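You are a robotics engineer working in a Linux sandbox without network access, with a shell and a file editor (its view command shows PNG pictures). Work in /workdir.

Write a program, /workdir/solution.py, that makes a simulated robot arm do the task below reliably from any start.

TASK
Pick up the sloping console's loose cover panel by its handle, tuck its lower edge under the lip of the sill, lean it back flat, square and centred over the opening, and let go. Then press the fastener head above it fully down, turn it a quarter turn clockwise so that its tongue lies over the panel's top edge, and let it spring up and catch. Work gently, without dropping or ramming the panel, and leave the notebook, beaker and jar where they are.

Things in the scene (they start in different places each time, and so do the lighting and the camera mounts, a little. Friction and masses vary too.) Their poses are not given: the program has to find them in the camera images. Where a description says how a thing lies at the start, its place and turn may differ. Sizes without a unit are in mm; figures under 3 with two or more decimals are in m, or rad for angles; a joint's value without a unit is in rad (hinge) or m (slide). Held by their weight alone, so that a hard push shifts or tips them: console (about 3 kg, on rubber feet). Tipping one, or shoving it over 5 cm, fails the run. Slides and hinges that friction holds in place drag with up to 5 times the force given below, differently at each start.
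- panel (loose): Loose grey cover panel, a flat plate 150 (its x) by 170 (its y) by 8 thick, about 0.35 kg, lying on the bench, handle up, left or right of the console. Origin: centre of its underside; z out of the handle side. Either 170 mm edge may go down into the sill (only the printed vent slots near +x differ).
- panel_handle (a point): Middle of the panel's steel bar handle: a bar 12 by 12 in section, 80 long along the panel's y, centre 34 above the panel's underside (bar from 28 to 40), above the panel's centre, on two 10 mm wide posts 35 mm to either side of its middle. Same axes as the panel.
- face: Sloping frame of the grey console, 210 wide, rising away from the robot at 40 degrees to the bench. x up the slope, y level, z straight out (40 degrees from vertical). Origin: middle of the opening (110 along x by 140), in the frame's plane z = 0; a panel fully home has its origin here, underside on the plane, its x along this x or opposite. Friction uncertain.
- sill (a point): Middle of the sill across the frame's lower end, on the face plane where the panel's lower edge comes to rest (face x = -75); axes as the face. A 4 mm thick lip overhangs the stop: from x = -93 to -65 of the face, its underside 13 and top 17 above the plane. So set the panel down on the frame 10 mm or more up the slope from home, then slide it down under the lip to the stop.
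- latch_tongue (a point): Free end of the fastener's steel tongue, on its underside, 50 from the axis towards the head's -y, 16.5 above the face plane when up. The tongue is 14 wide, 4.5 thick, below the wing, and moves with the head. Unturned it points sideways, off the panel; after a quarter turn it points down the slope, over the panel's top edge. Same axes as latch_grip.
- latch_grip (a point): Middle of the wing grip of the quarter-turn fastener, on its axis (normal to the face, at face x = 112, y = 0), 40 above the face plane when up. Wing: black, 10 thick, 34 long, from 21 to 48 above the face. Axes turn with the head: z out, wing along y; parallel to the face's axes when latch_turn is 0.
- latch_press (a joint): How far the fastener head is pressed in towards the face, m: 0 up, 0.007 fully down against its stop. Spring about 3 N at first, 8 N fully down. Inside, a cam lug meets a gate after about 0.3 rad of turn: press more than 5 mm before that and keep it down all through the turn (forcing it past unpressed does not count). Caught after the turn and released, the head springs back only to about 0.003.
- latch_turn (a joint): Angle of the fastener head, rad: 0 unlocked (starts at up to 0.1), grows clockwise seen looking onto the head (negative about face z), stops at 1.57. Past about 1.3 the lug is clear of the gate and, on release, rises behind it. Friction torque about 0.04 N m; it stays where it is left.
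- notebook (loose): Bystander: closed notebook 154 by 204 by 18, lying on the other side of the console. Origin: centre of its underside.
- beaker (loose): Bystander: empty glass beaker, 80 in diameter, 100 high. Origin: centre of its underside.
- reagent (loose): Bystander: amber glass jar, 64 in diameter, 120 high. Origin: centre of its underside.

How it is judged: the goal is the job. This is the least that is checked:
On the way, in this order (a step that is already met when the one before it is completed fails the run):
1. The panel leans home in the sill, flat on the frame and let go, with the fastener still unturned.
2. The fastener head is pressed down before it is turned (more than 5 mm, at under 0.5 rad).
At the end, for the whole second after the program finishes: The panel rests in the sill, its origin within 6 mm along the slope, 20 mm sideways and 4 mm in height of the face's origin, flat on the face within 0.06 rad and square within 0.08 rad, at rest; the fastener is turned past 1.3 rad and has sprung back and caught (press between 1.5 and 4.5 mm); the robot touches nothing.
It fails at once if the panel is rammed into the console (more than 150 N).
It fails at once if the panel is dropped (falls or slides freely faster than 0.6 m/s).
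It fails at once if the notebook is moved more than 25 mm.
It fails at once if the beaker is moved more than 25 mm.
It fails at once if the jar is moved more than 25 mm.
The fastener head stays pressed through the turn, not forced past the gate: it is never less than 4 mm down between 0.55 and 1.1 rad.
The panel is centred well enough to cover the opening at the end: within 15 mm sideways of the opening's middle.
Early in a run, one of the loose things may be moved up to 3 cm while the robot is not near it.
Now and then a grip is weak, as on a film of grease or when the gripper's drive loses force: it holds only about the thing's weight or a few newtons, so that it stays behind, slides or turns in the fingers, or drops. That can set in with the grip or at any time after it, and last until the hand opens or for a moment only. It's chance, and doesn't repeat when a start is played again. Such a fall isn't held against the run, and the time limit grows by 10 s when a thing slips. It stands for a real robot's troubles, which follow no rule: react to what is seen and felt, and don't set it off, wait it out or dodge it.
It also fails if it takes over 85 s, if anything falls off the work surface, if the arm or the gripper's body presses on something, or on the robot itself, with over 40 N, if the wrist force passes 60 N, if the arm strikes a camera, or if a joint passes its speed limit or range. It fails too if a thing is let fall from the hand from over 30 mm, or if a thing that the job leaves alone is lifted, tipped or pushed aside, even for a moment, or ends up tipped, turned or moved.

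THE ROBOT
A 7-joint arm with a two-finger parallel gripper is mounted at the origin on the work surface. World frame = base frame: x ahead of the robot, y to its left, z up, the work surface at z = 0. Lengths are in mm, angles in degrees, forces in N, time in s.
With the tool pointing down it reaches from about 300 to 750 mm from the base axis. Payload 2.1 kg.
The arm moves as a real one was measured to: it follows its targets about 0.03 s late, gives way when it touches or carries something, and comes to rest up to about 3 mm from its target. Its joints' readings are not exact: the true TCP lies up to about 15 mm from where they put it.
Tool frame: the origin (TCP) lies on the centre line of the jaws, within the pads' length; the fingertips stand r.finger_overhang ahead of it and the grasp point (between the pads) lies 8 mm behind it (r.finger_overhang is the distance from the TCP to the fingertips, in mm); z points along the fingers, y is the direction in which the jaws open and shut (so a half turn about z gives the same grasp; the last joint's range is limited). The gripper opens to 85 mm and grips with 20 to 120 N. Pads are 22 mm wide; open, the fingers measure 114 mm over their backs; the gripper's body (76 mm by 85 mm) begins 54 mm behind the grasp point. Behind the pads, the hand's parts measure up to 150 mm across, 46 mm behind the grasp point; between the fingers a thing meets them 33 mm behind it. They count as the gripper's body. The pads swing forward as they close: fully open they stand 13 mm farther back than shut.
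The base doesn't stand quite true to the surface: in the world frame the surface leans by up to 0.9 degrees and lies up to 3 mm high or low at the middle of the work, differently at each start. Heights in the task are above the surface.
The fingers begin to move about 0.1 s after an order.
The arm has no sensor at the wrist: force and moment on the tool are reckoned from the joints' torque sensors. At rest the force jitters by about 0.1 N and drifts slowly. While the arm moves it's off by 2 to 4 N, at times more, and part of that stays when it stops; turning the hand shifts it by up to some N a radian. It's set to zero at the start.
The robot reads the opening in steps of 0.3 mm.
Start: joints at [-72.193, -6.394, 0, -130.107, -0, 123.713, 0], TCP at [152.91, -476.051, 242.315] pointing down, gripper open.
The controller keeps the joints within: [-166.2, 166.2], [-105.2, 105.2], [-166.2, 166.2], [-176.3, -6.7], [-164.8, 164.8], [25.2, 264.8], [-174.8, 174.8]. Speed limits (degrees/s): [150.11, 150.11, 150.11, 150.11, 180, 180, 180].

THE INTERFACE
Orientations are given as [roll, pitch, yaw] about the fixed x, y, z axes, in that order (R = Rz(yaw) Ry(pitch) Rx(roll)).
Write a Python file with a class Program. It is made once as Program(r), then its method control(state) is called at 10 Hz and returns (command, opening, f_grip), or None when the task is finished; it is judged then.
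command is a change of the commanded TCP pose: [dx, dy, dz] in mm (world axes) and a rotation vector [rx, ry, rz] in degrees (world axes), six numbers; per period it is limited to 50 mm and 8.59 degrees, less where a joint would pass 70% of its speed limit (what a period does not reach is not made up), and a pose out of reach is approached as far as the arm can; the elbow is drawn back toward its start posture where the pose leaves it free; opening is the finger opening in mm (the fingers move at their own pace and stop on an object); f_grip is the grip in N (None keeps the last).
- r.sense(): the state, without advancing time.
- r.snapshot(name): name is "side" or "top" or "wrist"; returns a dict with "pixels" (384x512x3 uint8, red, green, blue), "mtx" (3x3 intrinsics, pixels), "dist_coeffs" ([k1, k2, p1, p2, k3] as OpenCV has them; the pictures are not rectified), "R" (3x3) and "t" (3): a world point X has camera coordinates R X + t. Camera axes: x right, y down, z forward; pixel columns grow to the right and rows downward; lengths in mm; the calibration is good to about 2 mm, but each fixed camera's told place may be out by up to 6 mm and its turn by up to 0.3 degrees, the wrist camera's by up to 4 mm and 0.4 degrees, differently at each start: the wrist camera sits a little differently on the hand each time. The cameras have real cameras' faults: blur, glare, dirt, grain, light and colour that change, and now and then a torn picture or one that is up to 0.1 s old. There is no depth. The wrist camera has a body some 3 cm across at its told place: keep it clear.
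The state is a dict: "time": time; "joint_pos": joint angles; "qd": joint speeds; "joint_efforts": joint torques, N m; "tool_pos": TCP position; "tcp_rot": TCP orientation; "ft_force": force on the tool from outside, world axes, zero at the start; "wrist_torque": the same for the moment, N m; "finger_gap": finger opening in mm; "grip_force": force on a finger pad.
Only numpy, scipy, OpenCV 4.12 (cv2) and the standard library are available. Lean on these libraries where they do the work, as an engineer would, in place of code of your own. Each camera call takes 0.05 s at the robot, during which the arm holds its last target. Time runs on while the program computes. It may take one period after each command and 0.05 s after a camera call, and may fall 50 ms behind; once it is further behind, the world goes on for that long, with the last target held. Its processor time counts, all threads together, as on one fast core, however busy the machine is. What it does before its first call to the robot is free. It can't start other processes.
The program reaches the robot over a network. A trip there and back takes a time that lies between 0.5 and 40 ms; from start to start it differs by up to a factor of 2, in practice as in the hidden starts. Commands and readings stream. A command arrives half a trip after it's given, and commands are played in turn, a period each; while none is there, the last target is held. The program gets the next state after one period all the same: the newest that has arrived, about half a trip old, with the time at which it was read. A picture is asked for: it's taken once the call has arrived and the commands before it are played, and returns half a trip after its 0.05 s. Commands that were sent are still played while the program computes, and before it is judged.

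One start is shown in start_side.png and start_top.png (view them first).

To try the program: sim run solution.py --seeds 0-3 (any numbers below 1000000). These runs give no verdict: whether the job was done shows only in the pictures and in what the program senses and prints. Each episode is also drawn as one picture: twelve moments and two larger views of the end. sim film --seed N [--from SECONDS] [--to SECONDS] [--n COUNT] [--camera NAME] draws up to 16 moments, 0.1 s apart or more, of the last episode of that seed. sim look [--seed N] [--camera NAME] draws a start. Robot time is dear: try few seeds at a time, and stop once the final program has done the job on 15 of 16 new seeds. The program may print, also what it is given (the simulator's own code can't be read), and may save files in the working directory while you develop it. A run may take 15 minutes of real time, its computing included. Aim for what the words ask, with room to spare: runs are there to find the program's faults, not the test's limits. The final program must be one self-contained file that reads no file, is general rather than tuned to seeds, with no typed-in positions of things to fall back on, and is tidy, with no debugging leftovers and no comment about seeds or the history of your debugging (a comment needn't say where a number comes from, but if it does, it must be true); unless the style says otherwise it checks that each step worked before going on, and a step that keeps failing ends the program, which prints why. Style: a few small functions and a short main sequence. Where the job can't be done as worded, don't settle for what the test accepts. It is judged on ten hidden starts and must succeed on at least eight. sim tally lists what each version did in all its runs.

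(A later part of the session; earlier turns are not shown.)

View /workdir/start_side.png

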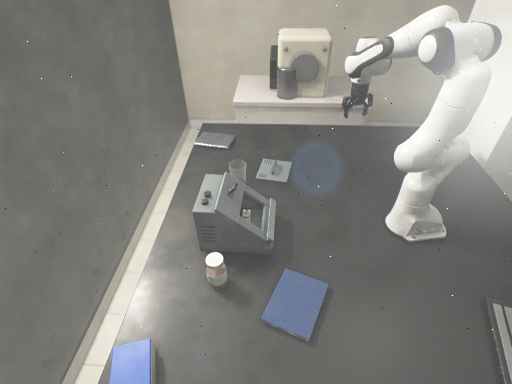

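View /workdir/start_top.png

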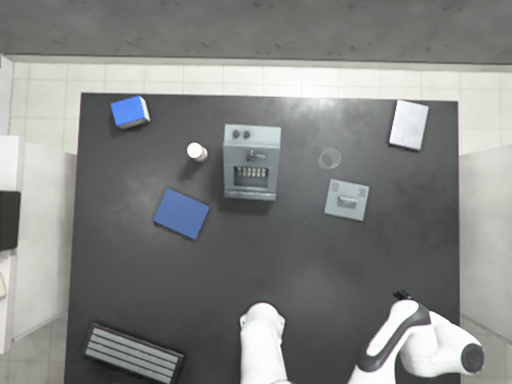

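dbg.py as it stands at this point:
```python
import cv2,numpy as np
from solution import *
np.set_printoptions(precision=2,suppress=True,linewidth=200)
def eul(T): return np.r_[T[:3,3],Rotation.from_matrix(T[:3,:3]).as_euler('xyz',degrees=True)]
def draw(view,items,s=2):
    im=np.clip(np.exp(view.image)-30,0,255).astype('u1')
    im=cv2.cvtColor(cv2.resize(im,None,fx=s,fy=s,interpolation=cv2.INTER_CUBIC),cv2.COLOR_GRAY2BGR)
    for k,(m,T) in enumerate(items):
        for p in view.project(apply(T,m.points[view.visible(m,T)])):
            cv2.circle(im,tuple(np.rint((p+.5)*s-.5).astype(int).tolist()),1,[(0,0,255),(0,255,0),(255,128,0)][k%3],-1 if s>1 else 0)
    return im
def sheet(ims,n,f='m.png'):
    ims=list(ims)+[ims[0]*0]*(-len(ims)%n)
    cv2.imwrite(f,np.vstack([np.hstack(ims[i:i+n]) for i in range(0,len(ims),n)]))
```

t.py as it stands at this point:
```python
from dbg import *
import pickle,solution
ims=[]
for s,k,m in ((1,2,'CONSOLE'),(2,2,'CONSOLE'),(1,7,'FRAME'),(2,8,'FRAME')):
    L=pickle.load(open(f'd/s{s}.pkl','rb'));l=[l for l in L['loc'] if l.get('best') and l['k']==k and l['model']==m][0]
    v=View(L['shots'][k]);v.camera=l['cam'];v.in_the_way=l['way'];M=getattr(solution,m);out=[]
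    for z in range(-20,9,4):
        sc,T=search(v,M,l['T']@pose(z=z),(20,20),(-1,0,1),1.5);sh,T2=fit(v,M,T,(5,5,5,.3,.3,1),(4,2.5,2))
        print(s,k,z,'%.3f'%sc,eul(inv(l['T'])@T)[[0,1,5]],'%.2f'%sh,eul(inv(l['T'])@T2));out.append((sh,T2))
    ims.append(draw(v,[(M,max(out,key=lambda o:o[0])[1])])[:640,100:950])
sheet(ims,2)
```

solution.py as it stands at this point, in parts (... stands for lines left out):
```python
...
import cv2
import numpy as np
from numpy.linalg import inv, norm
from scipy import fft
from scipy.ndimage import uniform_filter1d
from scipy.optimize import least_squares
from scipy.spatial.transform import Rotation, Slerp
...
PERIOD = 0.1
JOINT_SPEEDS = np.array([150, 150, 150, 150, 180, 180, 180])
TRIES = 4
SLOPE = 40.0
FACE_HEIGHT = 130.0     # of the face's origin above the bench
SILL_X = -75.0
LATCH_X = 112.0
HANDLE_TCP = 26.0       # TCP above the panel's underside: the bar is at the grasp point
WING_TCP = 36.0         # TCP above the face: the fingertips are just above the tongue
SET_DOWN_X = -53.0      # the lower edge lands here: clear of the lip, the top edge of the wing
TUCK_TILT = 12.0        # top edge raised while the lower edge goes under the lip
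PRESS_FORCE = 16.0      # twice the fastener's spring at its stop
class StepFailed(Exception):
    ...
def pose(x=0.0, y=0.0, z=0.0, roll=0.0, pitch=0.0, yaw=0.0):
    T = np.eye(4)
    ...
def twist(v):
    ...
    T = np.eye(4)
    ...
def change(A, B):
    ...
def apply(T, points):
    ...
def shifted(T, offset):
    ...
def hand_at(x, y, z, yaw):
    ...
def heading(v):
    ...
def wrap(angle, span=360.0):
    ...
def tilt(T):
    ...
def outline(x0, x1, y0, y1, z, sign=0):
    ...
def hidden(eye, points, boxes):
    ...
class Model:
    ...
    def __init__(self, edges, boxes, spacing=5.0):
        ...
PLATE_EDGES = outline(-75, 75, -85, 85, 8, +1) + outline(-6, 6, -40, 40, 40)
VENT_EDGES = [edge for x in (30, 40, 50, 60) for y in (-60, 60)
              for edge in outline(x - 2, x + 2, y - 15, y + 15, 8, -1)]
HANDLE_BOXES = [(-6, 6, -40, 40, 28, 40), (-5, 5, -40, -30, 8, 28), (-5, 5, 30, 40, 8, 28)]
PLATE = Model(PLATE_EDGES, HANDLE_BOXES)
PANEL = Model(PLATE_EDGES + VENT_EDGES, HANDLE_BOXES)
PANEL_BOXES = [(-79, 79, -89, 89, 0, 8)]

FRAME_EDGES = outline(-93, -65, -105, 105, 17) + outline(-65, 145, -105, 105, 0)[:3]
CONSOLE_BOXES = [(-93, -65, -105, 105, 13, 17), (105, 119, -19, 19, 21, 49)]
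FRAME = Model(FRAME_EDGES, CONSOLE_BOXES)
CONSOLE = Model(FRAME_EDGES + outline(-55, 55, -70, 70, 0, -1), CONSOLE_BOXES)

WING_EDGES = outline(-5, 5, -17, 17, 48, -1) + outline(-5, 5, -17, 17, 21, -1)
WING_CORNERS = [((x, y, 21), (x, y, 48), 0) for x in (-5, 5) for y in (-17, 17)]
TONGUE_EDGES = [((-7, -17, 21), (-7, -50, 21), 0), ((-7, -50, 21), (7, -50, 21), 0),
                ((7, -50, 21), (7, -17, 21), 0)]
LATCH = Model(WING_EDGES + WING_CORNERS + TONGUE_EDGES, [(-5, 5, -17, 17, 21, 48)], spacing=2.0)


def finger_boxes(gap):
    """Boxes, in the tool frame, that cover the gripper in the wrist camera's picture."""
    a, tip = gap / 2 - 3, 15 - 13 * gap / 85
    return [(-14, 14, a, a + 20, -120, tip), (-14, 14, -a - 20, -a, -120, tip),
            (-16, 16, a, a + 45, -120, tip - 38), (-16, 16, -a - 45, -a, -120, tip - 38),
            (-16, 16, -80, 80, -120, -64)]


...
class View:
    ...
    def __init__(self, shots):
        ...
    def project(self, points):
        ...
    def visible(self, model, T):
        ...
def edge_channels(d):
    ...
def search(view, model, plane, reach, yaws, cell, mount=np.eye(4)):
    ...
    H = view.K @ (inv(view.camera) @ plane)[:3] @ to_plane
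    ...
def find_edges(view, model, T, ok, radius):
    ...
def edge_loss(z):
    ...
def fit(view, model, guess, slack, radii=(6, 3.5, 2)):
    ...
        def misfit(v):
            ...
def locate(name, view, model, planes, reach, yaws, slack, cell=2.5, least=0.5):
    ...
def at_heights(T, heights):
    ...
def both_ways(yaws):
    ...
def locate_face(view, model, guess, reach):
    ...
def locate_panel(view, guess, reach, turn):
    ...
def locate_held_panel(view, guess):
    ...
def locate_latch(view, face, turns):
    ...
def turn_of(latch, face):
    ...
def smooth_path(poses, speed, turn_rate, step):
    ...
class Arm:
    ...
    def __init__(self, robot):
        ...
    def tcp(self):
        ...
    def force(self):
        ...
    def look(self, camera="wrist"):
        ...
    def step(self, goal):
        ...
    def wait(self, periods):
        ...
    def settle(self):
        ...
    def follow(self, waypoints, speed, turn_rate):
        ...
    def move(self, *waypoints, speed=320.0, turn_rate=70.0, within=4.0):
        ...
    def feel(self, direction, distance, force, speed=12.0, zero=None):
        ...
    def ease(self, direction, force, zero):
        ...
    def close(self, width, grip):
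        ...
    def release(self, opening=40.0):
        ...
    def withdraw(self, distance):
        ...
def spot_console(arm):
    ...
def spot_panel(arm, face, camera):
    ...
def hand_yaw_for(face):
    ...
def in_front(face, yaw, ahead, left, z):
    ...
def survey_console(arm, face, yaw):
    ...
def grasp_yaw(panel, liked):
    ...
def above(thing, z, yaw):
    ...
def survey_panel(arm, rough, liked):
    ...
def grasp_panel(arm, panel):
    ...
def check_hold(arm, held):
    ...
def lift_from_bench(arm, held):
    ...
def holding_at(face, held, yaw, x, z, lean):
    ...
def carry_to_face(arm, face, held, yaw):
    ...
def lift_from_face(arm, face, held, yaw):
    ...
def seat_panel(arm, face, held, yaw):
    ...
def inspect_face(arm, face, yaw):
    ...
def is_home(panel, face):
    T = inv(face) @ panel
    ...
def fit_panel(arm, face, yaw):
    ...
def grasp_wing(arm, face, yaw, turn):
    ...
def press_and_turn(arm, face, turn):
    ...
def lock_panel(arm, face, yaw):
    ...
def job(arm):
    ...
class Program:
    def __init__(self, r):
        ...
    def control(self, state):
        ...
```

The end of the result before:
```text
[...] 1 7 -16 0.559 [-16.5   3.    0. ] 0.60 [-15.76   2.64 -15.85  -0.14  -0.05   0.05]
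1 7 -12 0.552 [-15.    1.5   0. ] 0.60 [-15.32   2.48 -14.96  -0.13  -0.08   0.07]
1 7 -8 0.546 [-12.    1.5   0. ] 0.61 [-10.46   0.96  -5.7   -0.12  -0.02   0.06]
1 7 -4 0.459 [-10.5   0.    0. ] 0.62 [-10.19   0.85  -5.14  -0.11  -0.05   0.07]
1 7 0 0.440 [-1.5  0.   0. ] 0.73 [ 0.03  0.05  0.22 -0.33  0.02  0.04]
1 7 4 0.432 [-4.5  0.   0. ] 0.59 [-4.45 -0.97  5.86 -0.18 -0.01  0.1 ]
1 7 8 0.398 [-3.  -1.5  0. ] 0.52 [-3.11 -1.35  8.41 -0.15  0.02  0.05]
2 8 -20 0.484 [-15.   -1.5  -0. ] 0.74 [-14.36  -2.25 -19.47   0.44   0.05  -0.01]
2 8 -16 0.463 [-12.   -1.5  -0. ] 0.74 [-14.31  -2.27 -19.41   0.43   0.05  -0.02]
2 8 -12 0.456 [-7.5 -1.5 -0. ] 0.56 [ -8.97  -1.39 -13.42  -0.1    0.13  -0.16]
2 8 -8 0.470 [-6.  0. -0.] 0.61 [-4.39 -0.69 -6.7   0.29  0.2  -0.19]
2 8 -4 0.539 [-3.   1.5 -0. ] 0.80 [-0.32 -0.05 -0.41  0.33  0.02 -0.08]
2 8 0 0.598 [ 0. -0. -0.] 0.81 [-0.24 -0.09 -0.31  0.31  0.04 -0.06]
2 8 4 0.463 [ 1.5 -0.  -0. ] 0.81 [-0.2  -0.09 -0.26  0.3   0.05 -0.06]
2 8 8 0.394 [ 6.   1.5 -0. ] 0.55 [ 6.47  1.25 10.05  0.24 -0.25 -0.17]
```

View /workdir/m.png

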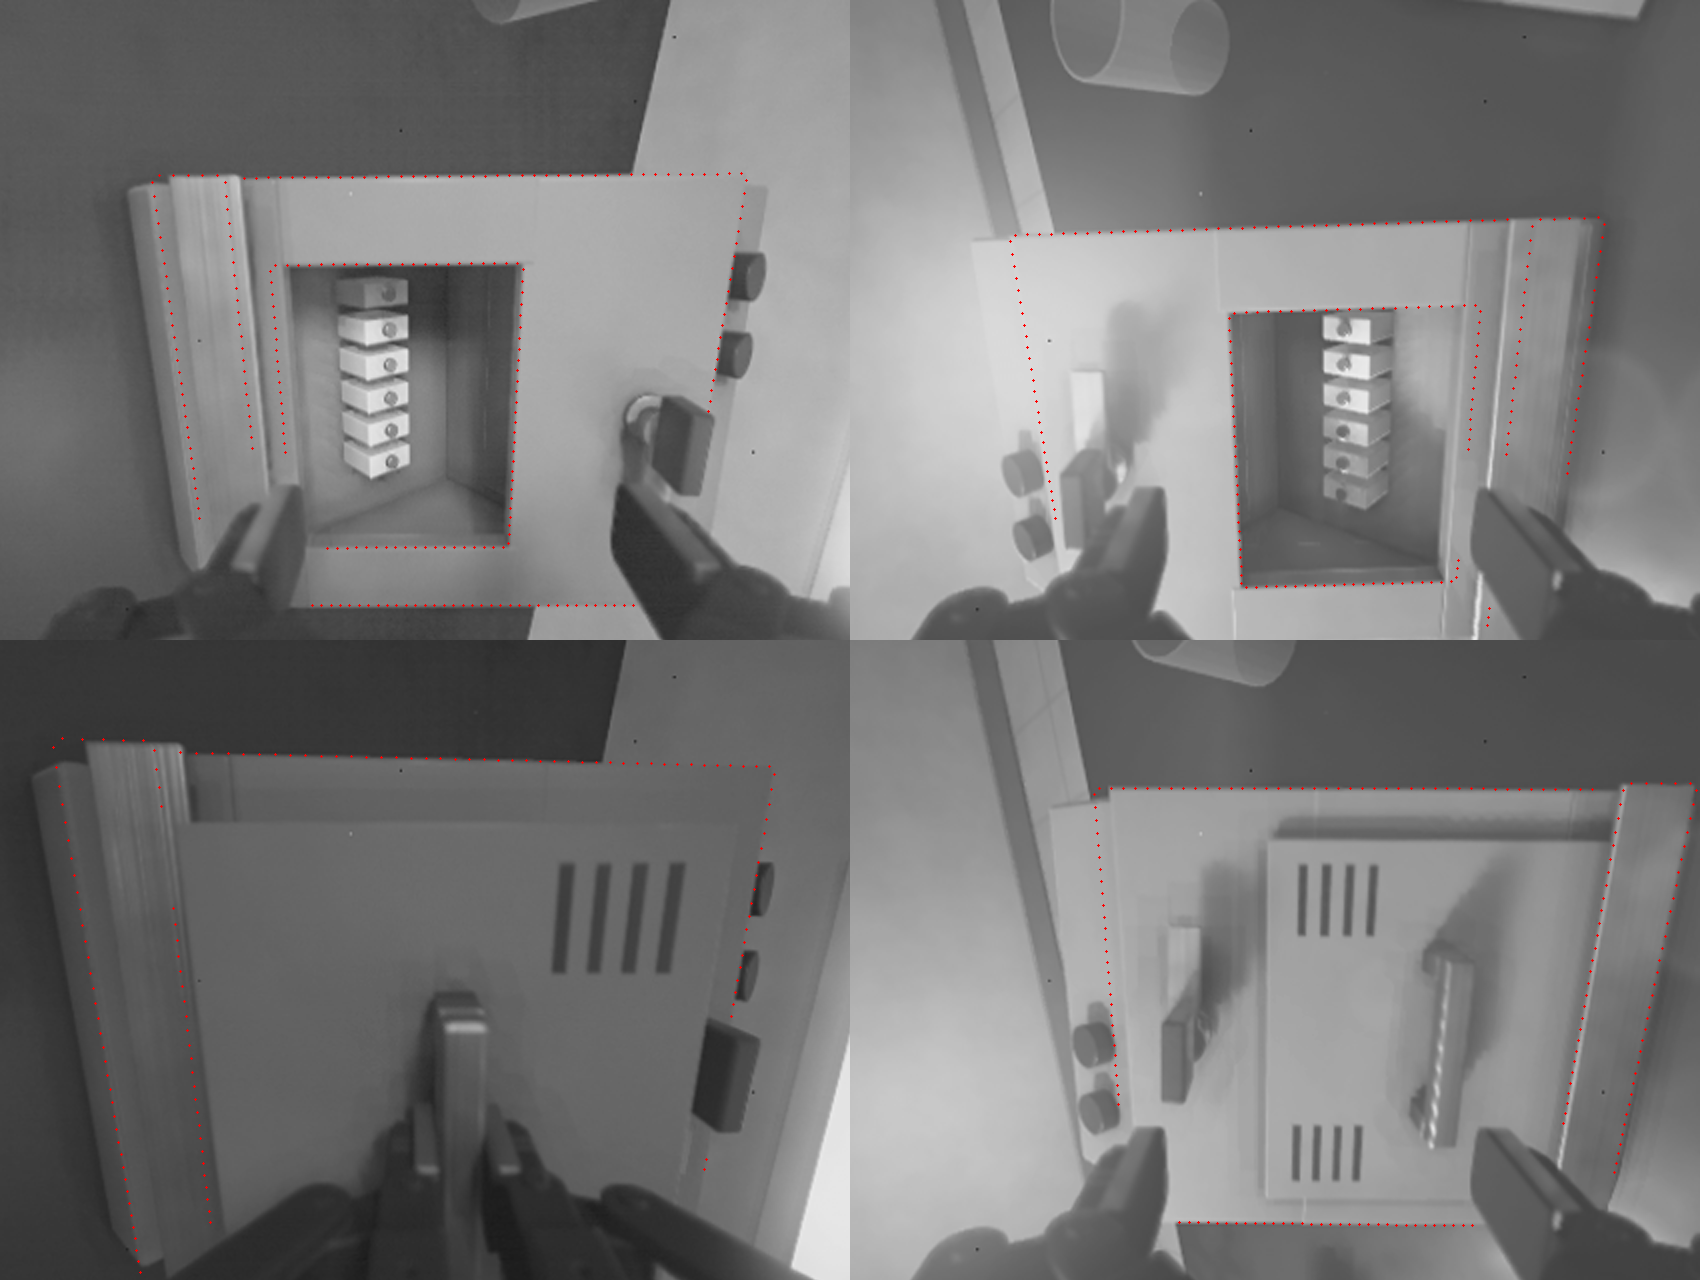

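```bash
cd /workdir; cat > t.py <<'E'
from dbg import *
import pickle,solution
L=pickle.load(open(f'd/s1.pkl','rb'));v=View(L['shots'][2])
im=np.exp(v.image)[70:320,100:450];im=cv2.resize(im,None,fx=5,fy=5,interpolation=cv2.INTER_CUBIC)
im=cv2.createCLAHE(4,(5,5)).apply(cv2.normalize(im,None,0,255,cv2.NORM_MINMAX).astype('u1'))
cv2.imwrite('m.png',im)
E
python3 t.py
```

View /workdir/m.png

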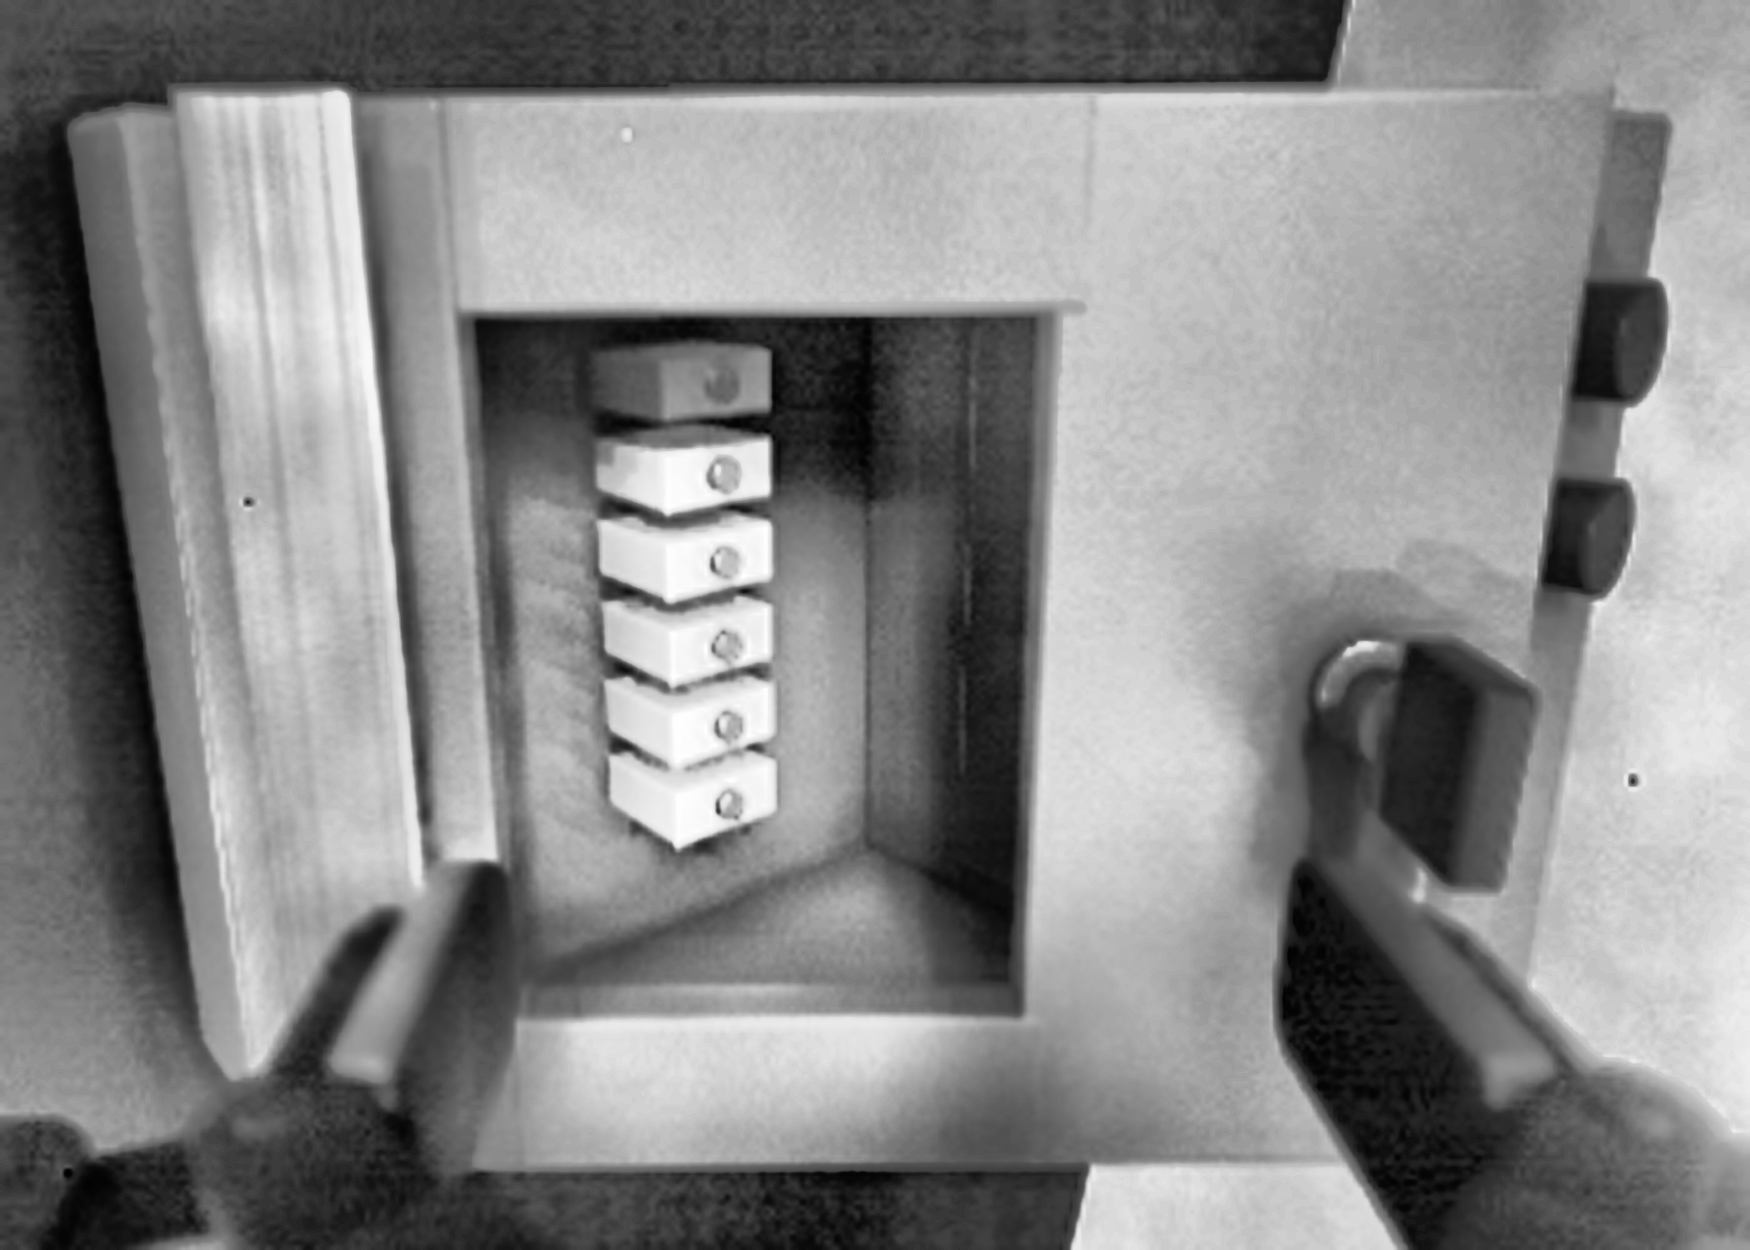

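```bash
cd /workdir; cat > t.py <<'E'
from dbg import *
import pickle,solution
L=pickle.load(open(f'd/s1.pkl','rb'));v=View(L['shots'][2])
px=lambda *a:(np.array(a,float)+.5)/5-.5+[100,70]
P=np.array([[55,105,0],[-55,105,0],[55,70,0],[-55,70,0],[-65,105,17],[-93,105,17],[55,-70,0],[-55,-70,0],[-55,-105,0],[117,17,48],[117,-17,48],[107,17,21]],float)
uv=px((1095,91),(438,93),(1084,306),(455,311),(345,86),(172,87),(1042,1016),(512,1018),(520,1168),(1540,692),(1503,889),(1405,642))
ok,rv,tv=cv2.solvePnP(P,uv,v.K,None,flags=cv2.SOLVEPNP_SQPNP);rv,tv=cv2.solvePnPRefineLM(P,uv,v.K,None,rv,tv)
T=v.camera@twist(np.r_[tv.ravel(),np.degrees(rv.ravel())]);print(eul(T));print(v.project(apply(T,P))-uv)
def bp(u,z):
    C=inv(T)@v.camera;d=C[:3,:3]@inv(v.K)@np.r_[u,1];return C[:3,3]+d*(z-C[2,3])/d[2]
for u,z in (((1612,90),0),((1530,985),0),((1062,312),-8),((1062,312),-6),((1040,312),-12),((770,985),-10),((800,1168),0),((800,1016),0)): print(bp(px(u)[0],z))
E
python3 t.py
```

```text
[619.56  -1.5  131.56  -0.65 -39.73  15.29]
[[ 0.32 -0.11]
 [ 0.32  0.43]
 [ 0.05  0.26]
 [ 0.1   0.1 ]
 [ 0.7   0.2 ]
 [-0.7   0.26]
 [ 0.41 -0.08]
 [-0.92  0.09]
 [-0.38 -0.81]
 [ 0.36 -0.36]
 [ 1.04  1.08]
 [-1.6  -1.29]]
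[141.18 104.51   0.  ]
[153.41 -63.55   0.  ]
[52.8  68.63 -8.  ]
[52.39 68.78 -6.  ]
[ 49.58  68.35 -12.  ]
[ -1.21 -68.91 -10.  ]
[   4.93 -106.36    0.  ]
[  5.01 -69.79   0.  ]
```

```bash
cd /workdir; python3 - <<'E'
s=open('solution.py').read()
s=s.replace("outline(-65, 145, -105, 105, 0)[:3]","outline(-65, 142, -105, 105, 0)[:3]")
open('solution.py','w').write(s)
E
cat > t.py <<'E'
from dbg import *
import pickle,solution
o,log=pickle.load(open('d/p1.pkl','rb'))
O=outline(-55,55,-70,70,0,-1)
WE=[(np.add(a,(112,0,0)),np.add(b,(112,0,0)),s) for a,b,s in WING_EDGES+WING_CORNERS]
M=Model(FRAME_EDGES+[O[0],O[2]]+WE,[CONSOLE_BOXES[0],(107,117,-17,17,21,48)])
V=[]
for i,g in ((6,(627.8,-1.4,134.9)),(7,(624.1,0,135.4)),(8,(622.9,.8,133.5)),(9,(623.9,4.2,135)),(10,(625,8,133.7)),(11,(622.8,7.1,134)),(12,(624.2,6,134.3)),(13,(621,-1.7,133))):
    n,c,st=o[i];v=View([c]);v.in_the_way.append((pose(*st['tool_pos'],*st['tcp_rot']),finger_boxes(85)));V.append((v,pose(*g,-.3,-40,15.1)))
L=pickle.load(open(f'd/s1.pkl','rb'));v=View(L['shots'][2]);v.in_the_way=L['loc'][0]['way'];V.append((v,pose(619.56,-1.5,131.56,-0.65,-39.73,15.29)))
ims=[]
for v,g in V:
    s,T=fit(v,M,g,(5,5,5,.3,.3,1),(3,2.5,2));r=[]
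    for a,b,sg in FRAME_EDGES+O:
        m=Model([(a,b,sg)],M.boxes);ok=v.visible(m,T)
        if ok.sum()<3: r.append(np.nan);continue
        p,u,n=find_edges(v,m,T,ok,4);d=((u-v.project(apply(T,p)))*n).sum(1);r.append(np.median(d) if len(d)>2 else np.nan)
    print('%.2f'%s,eul(T).round(1),'cam',(inv(T)@v.camera)[:3,3].round(),np.round(r,1));ims.append(draw(v,[(M,T)])[:640,100:950])
    if v is V[2][0]:
        raw=lambda *u:cv2.undistortPoints(np.array([u],float),v.K,o[8][1]['dist_coeffs'],P=v.K)[0]
        for uu in (raw((142,49),(364,35)),raw((135,68),(369,57))):
            f=lambda p:(v.project(apply(T,np.array([[p[0],-p[2],p[1]],[p[0],p[2],p[1]]])))-uu).ravel()
            for w in (105,100):
                x=least_squares(lambda p:f([*p,w]),[-110,-20]).x;print(w,x,apply(pose(pitch=-40),np.array([x[0],0,x[1]])))
sheet([ims[i] for i in (2,5,6,7,8,0)],2)
E
python3 t.py
```

View /workdir/m.png

```text
0.86 [627.9  -1.3 135.3  -0.6 -40.1  15.5] cam [ 99.  10. 304.] [ 0.5 -0.1  0.5 -2.2 -0.1  nan -0.1  0.8  nan  0.2 -0.5]
0.91 [623.8  -0.1 136.3  -0.5 -40.   15.2] cam [-99.  16. 294.] [ 0.1 -0.1 -0.2 -0.1 -0.1 -0.  -0.   0.4  3.9  0.4  0.1]
0.96 [622.9   0.9 133.5  -0.3 -40.2  15. ] cam [-78.  12. 237.] [ 0.2  0.1  0.   0.1 -0.1  nan -0.1  0.4  nan  0.1  0.3]
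105 [ -568.45 -2072.94] [  897.       0.   -1953.36]
100 [ -523.39 -1860.58] [  795.01     0.   -1761.72]
105 [ -407.56 -1901.78] [  910.23     0.   -1718.83]
100 [ -377.3  -1705.16] [  807.03     0.   -1548.75]
0.83 [624.    4.2 134.9   0.  -40.   14.9] cam [-50. -40. 239.] [ 0.1  0.6  0.8  0.3 -0.2  0.3 -0.2  2.1  nan -0.1 -0.3]
0.82 [624.1   7.2 136.3  -0.3 -40.   15.3] cam [  5. -56. 278.] [-0.1  0.1  0.3  0.2 -0.7  0.1 -0.3  0.7  nan  0.2 -0.2]
0.80 [623.1   7.1 133.6   0.3 -39.9  14.8] cam [  7. -57. 228.] [ 0.1 -0.   0.7  0.1 -0.2  0.2 -0.5  1.5  nan  0.  -0.2]
0.74 [623.9   5.8 132.6   0.1 -40.3  14.9] cam [100. -60. 238.] [ 1.  -0.8  nan -0.1 -0.3  0.4 -0.6  1.1  nan  0.   0.2]
0.86 [623.9  -0.6 135.1  -0.5 -40.1  15.1] cam [ 10.   9. 233.] [ nan  nan  nan  nan -0.1 -0.  -0.   0.3  nan  0.1  0.7]
0.75 [619.8  -1.2 132.   -1.3 -39.7  15.5] cam [  2.  85. 239.] [ nan  0.1  0.2  0.4 -0.4  0.2 -0.4  0.5  nan  1.1 -0.2]
```

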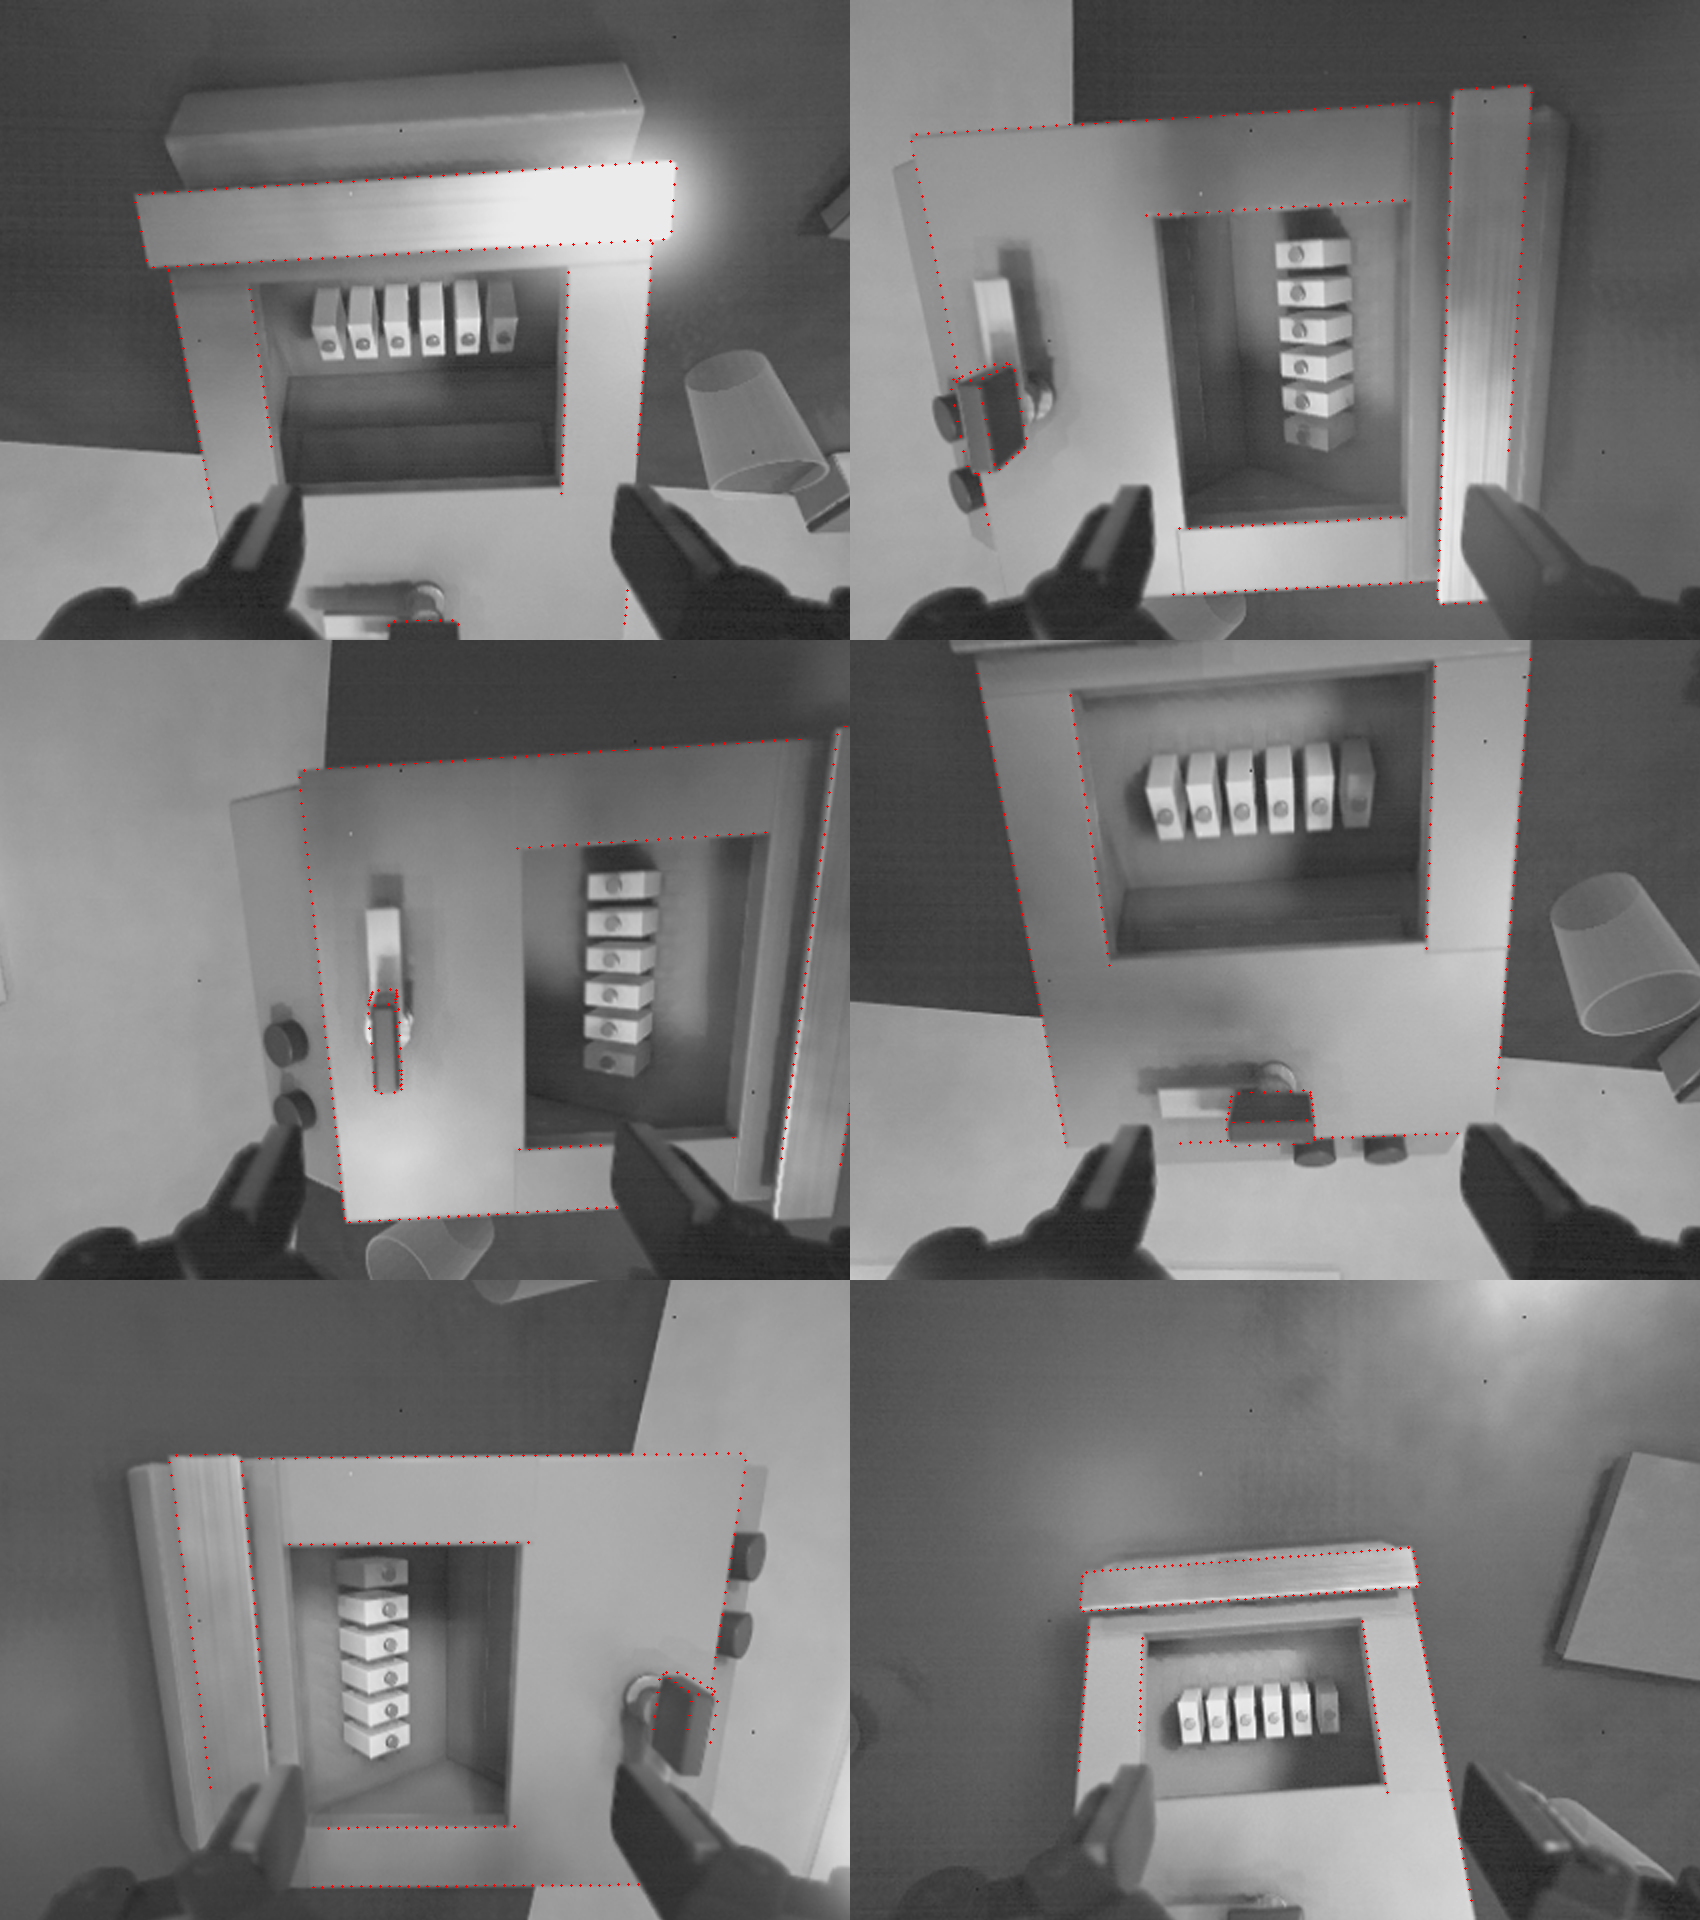

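```bash
cd /workdir; sed -i "s/P=v.K)\[0\]/P=v.K)[:,0]/; s/np.array(\[u\],float)/np.array(u,float)[:,None]/" t.py; python3 t.py | grep -E '^10[05]'
python3 - <<'E'
s=open('solution.py').read()
a=s.index("FRAME_EDGES =");b=s.index("def finger_boxes")
s=s[:a]+'''WING_EDGES = (outline(-5, 5, -17, 17, 48, -1) + outline(-5, 5, -17, 17, 21, -1)
              + [((x, y, 21), (x, y, 48), 0) for x in (-5, 5) for y in (-17, 17)])
TONGUE_EDGES = [((-7, -17, 21), (-7, -50, 21), 0), ((-7, -50, 21), (7, -50, 21), 0),
                ((7, -50, 21), (7, -17, 21), 0)]
LATCH = Model(WING_EDGES + TONGUE_EDGES, [(-5, 5, -17, 17, 21, 48)], spacing=2.0)

# The frame's top edge (142) and the opening's upper rim (52) are where they show in pictures.
FRAME_EDGES = (outline(-93, -65, -105, 105, 17) + outline(-65, 142, -105, 105, 0)[:3]
               + 2 * [(np.add(a, (LATCH_X, 0, 0)), np.add(b, (LATCH_X, 0, 0)), sign)
                      for a, b, sign in WING_EDGES])
CONSOLE_BOXES = [(-93, -65, -105, 105, 13, 17), (LATCH_X - 5, LATCH_X + 5, -17, 17, 21, 48)]
FRAME = Model(FRAME_EDGES, CONSOLE_BOXES)
CONSOLE = Model(FRAME_EDGES + outline(-55, 52, -70, 70, 0, -1), CONSOLE_BOXES)


'''+s[b:]
open('solution.py','w').write(s)
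E
cat > conv.py <<'E'
from dbg import *
import pickle,solution,sys,time,multiprocessing as mp
def job(a):
    s,k,m=a;rng=np.random.default_rng(0)
    L=pickle.load(open(f'd/s{s}.pkl','rb'));l=[l for l in L['loc'] if l.get('best') and l['k']==k and l['model']==m][0]
    v=View(L['shots'][k]);v.camera=l['cam'];v.in_the_way=l['way'];M=getattr(solution,m);out=[];t0=time.process_time()
    reach,amp=(40,[20,20,12,.8,.8,2]) if m=='CONSOLE' else (14,[7,7,6,.6,.6,.5])
    for i in range(10):
        try:T=locate_face(v,M,l['T']@twist(rng.uniform(-1,1,6)*amp),reach)
        except StepFailed: T=l['T']@pose(99)
        out.append(eul(inv(l['T'])@T))
    out=np.array(out);med=np.median(out,0);T=l['T']@pose(*med);e=norm((out-med)[:,:3],axis=1)
    im=draw(v,[(M,T)])[:640,100:950].copy();cv2.putText(im,f'{s}:{k}',(5,25),0,.8,(0,255,255),2)
    return '%s %s %-7s %.2f'%(s,k,m,fit(v,M,T,(1,1,1,.1,.1,.1),(2,))[0])+str(med.round(1))+str(np.sort(e).round(1)[5:])+' %.2fs'%((time.process_time()-t0)/10),im
J=[]
for s in sys.argv[1:]:
    L=pickle.load(open(f'd/s{s}.pkl','rb'));J+=[(s,l['k'],l['model']) for l in L['loc'] if l.get('best') and l['model'] in('FRAME','CONSOLE')]
R=mp.Pool(4).map(job,J)
for r in R:print(r[0])
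sheet([cv2.resize(r[1],None,fx=.75,fy=.75,interpolation=cv2.INTER_AREA) for r in R][:12],3)
E
OMP_NUM_THREADS=1 python3 conv.py 1 2
```

View /workdir/m.png

```text
105 [-139.13  -39.84] [ -80.97    0.   -119.95]
100 [-136.26  -26.77] [ -87.17    0.   -108.09]
105 [-118.51  -20.97] [-77.3    0.   -92.24]
100 [-116.61   -8.76] [-83.69   0.   -81.67]
1 2 CONSOLE 0.55[ 5.7 -0.1 -2.7 -0.8  0.3 -0.2][0.4 0.5 1.  1.3 3.2] 0.43s
1 7 FRAME   0.30[ 2.7  0.9 -5.1 -0.1  0.1  0.1][ 7.1  7.4  7.8 11.5 11.6] 0.25s
2 2 CONSOLE 0.59[ 3.4  0.2 -1.3  0.3  0.1  0. ][0.8 3.  3.1 3.2 3.4] 0.41s
2 7 FRAME   0.67[-2.4 -0.6 -3.8  0.5  0.2 -0.1][ 4.8  5.   5.3  7.9 11.5] 0.25s
2 8 FRAME   0.54[-2.8 -0.3 -2.4  0.7 -0.3 -0.1][0.8 0.9 1.1 1.3 2. ] 0.27s
```

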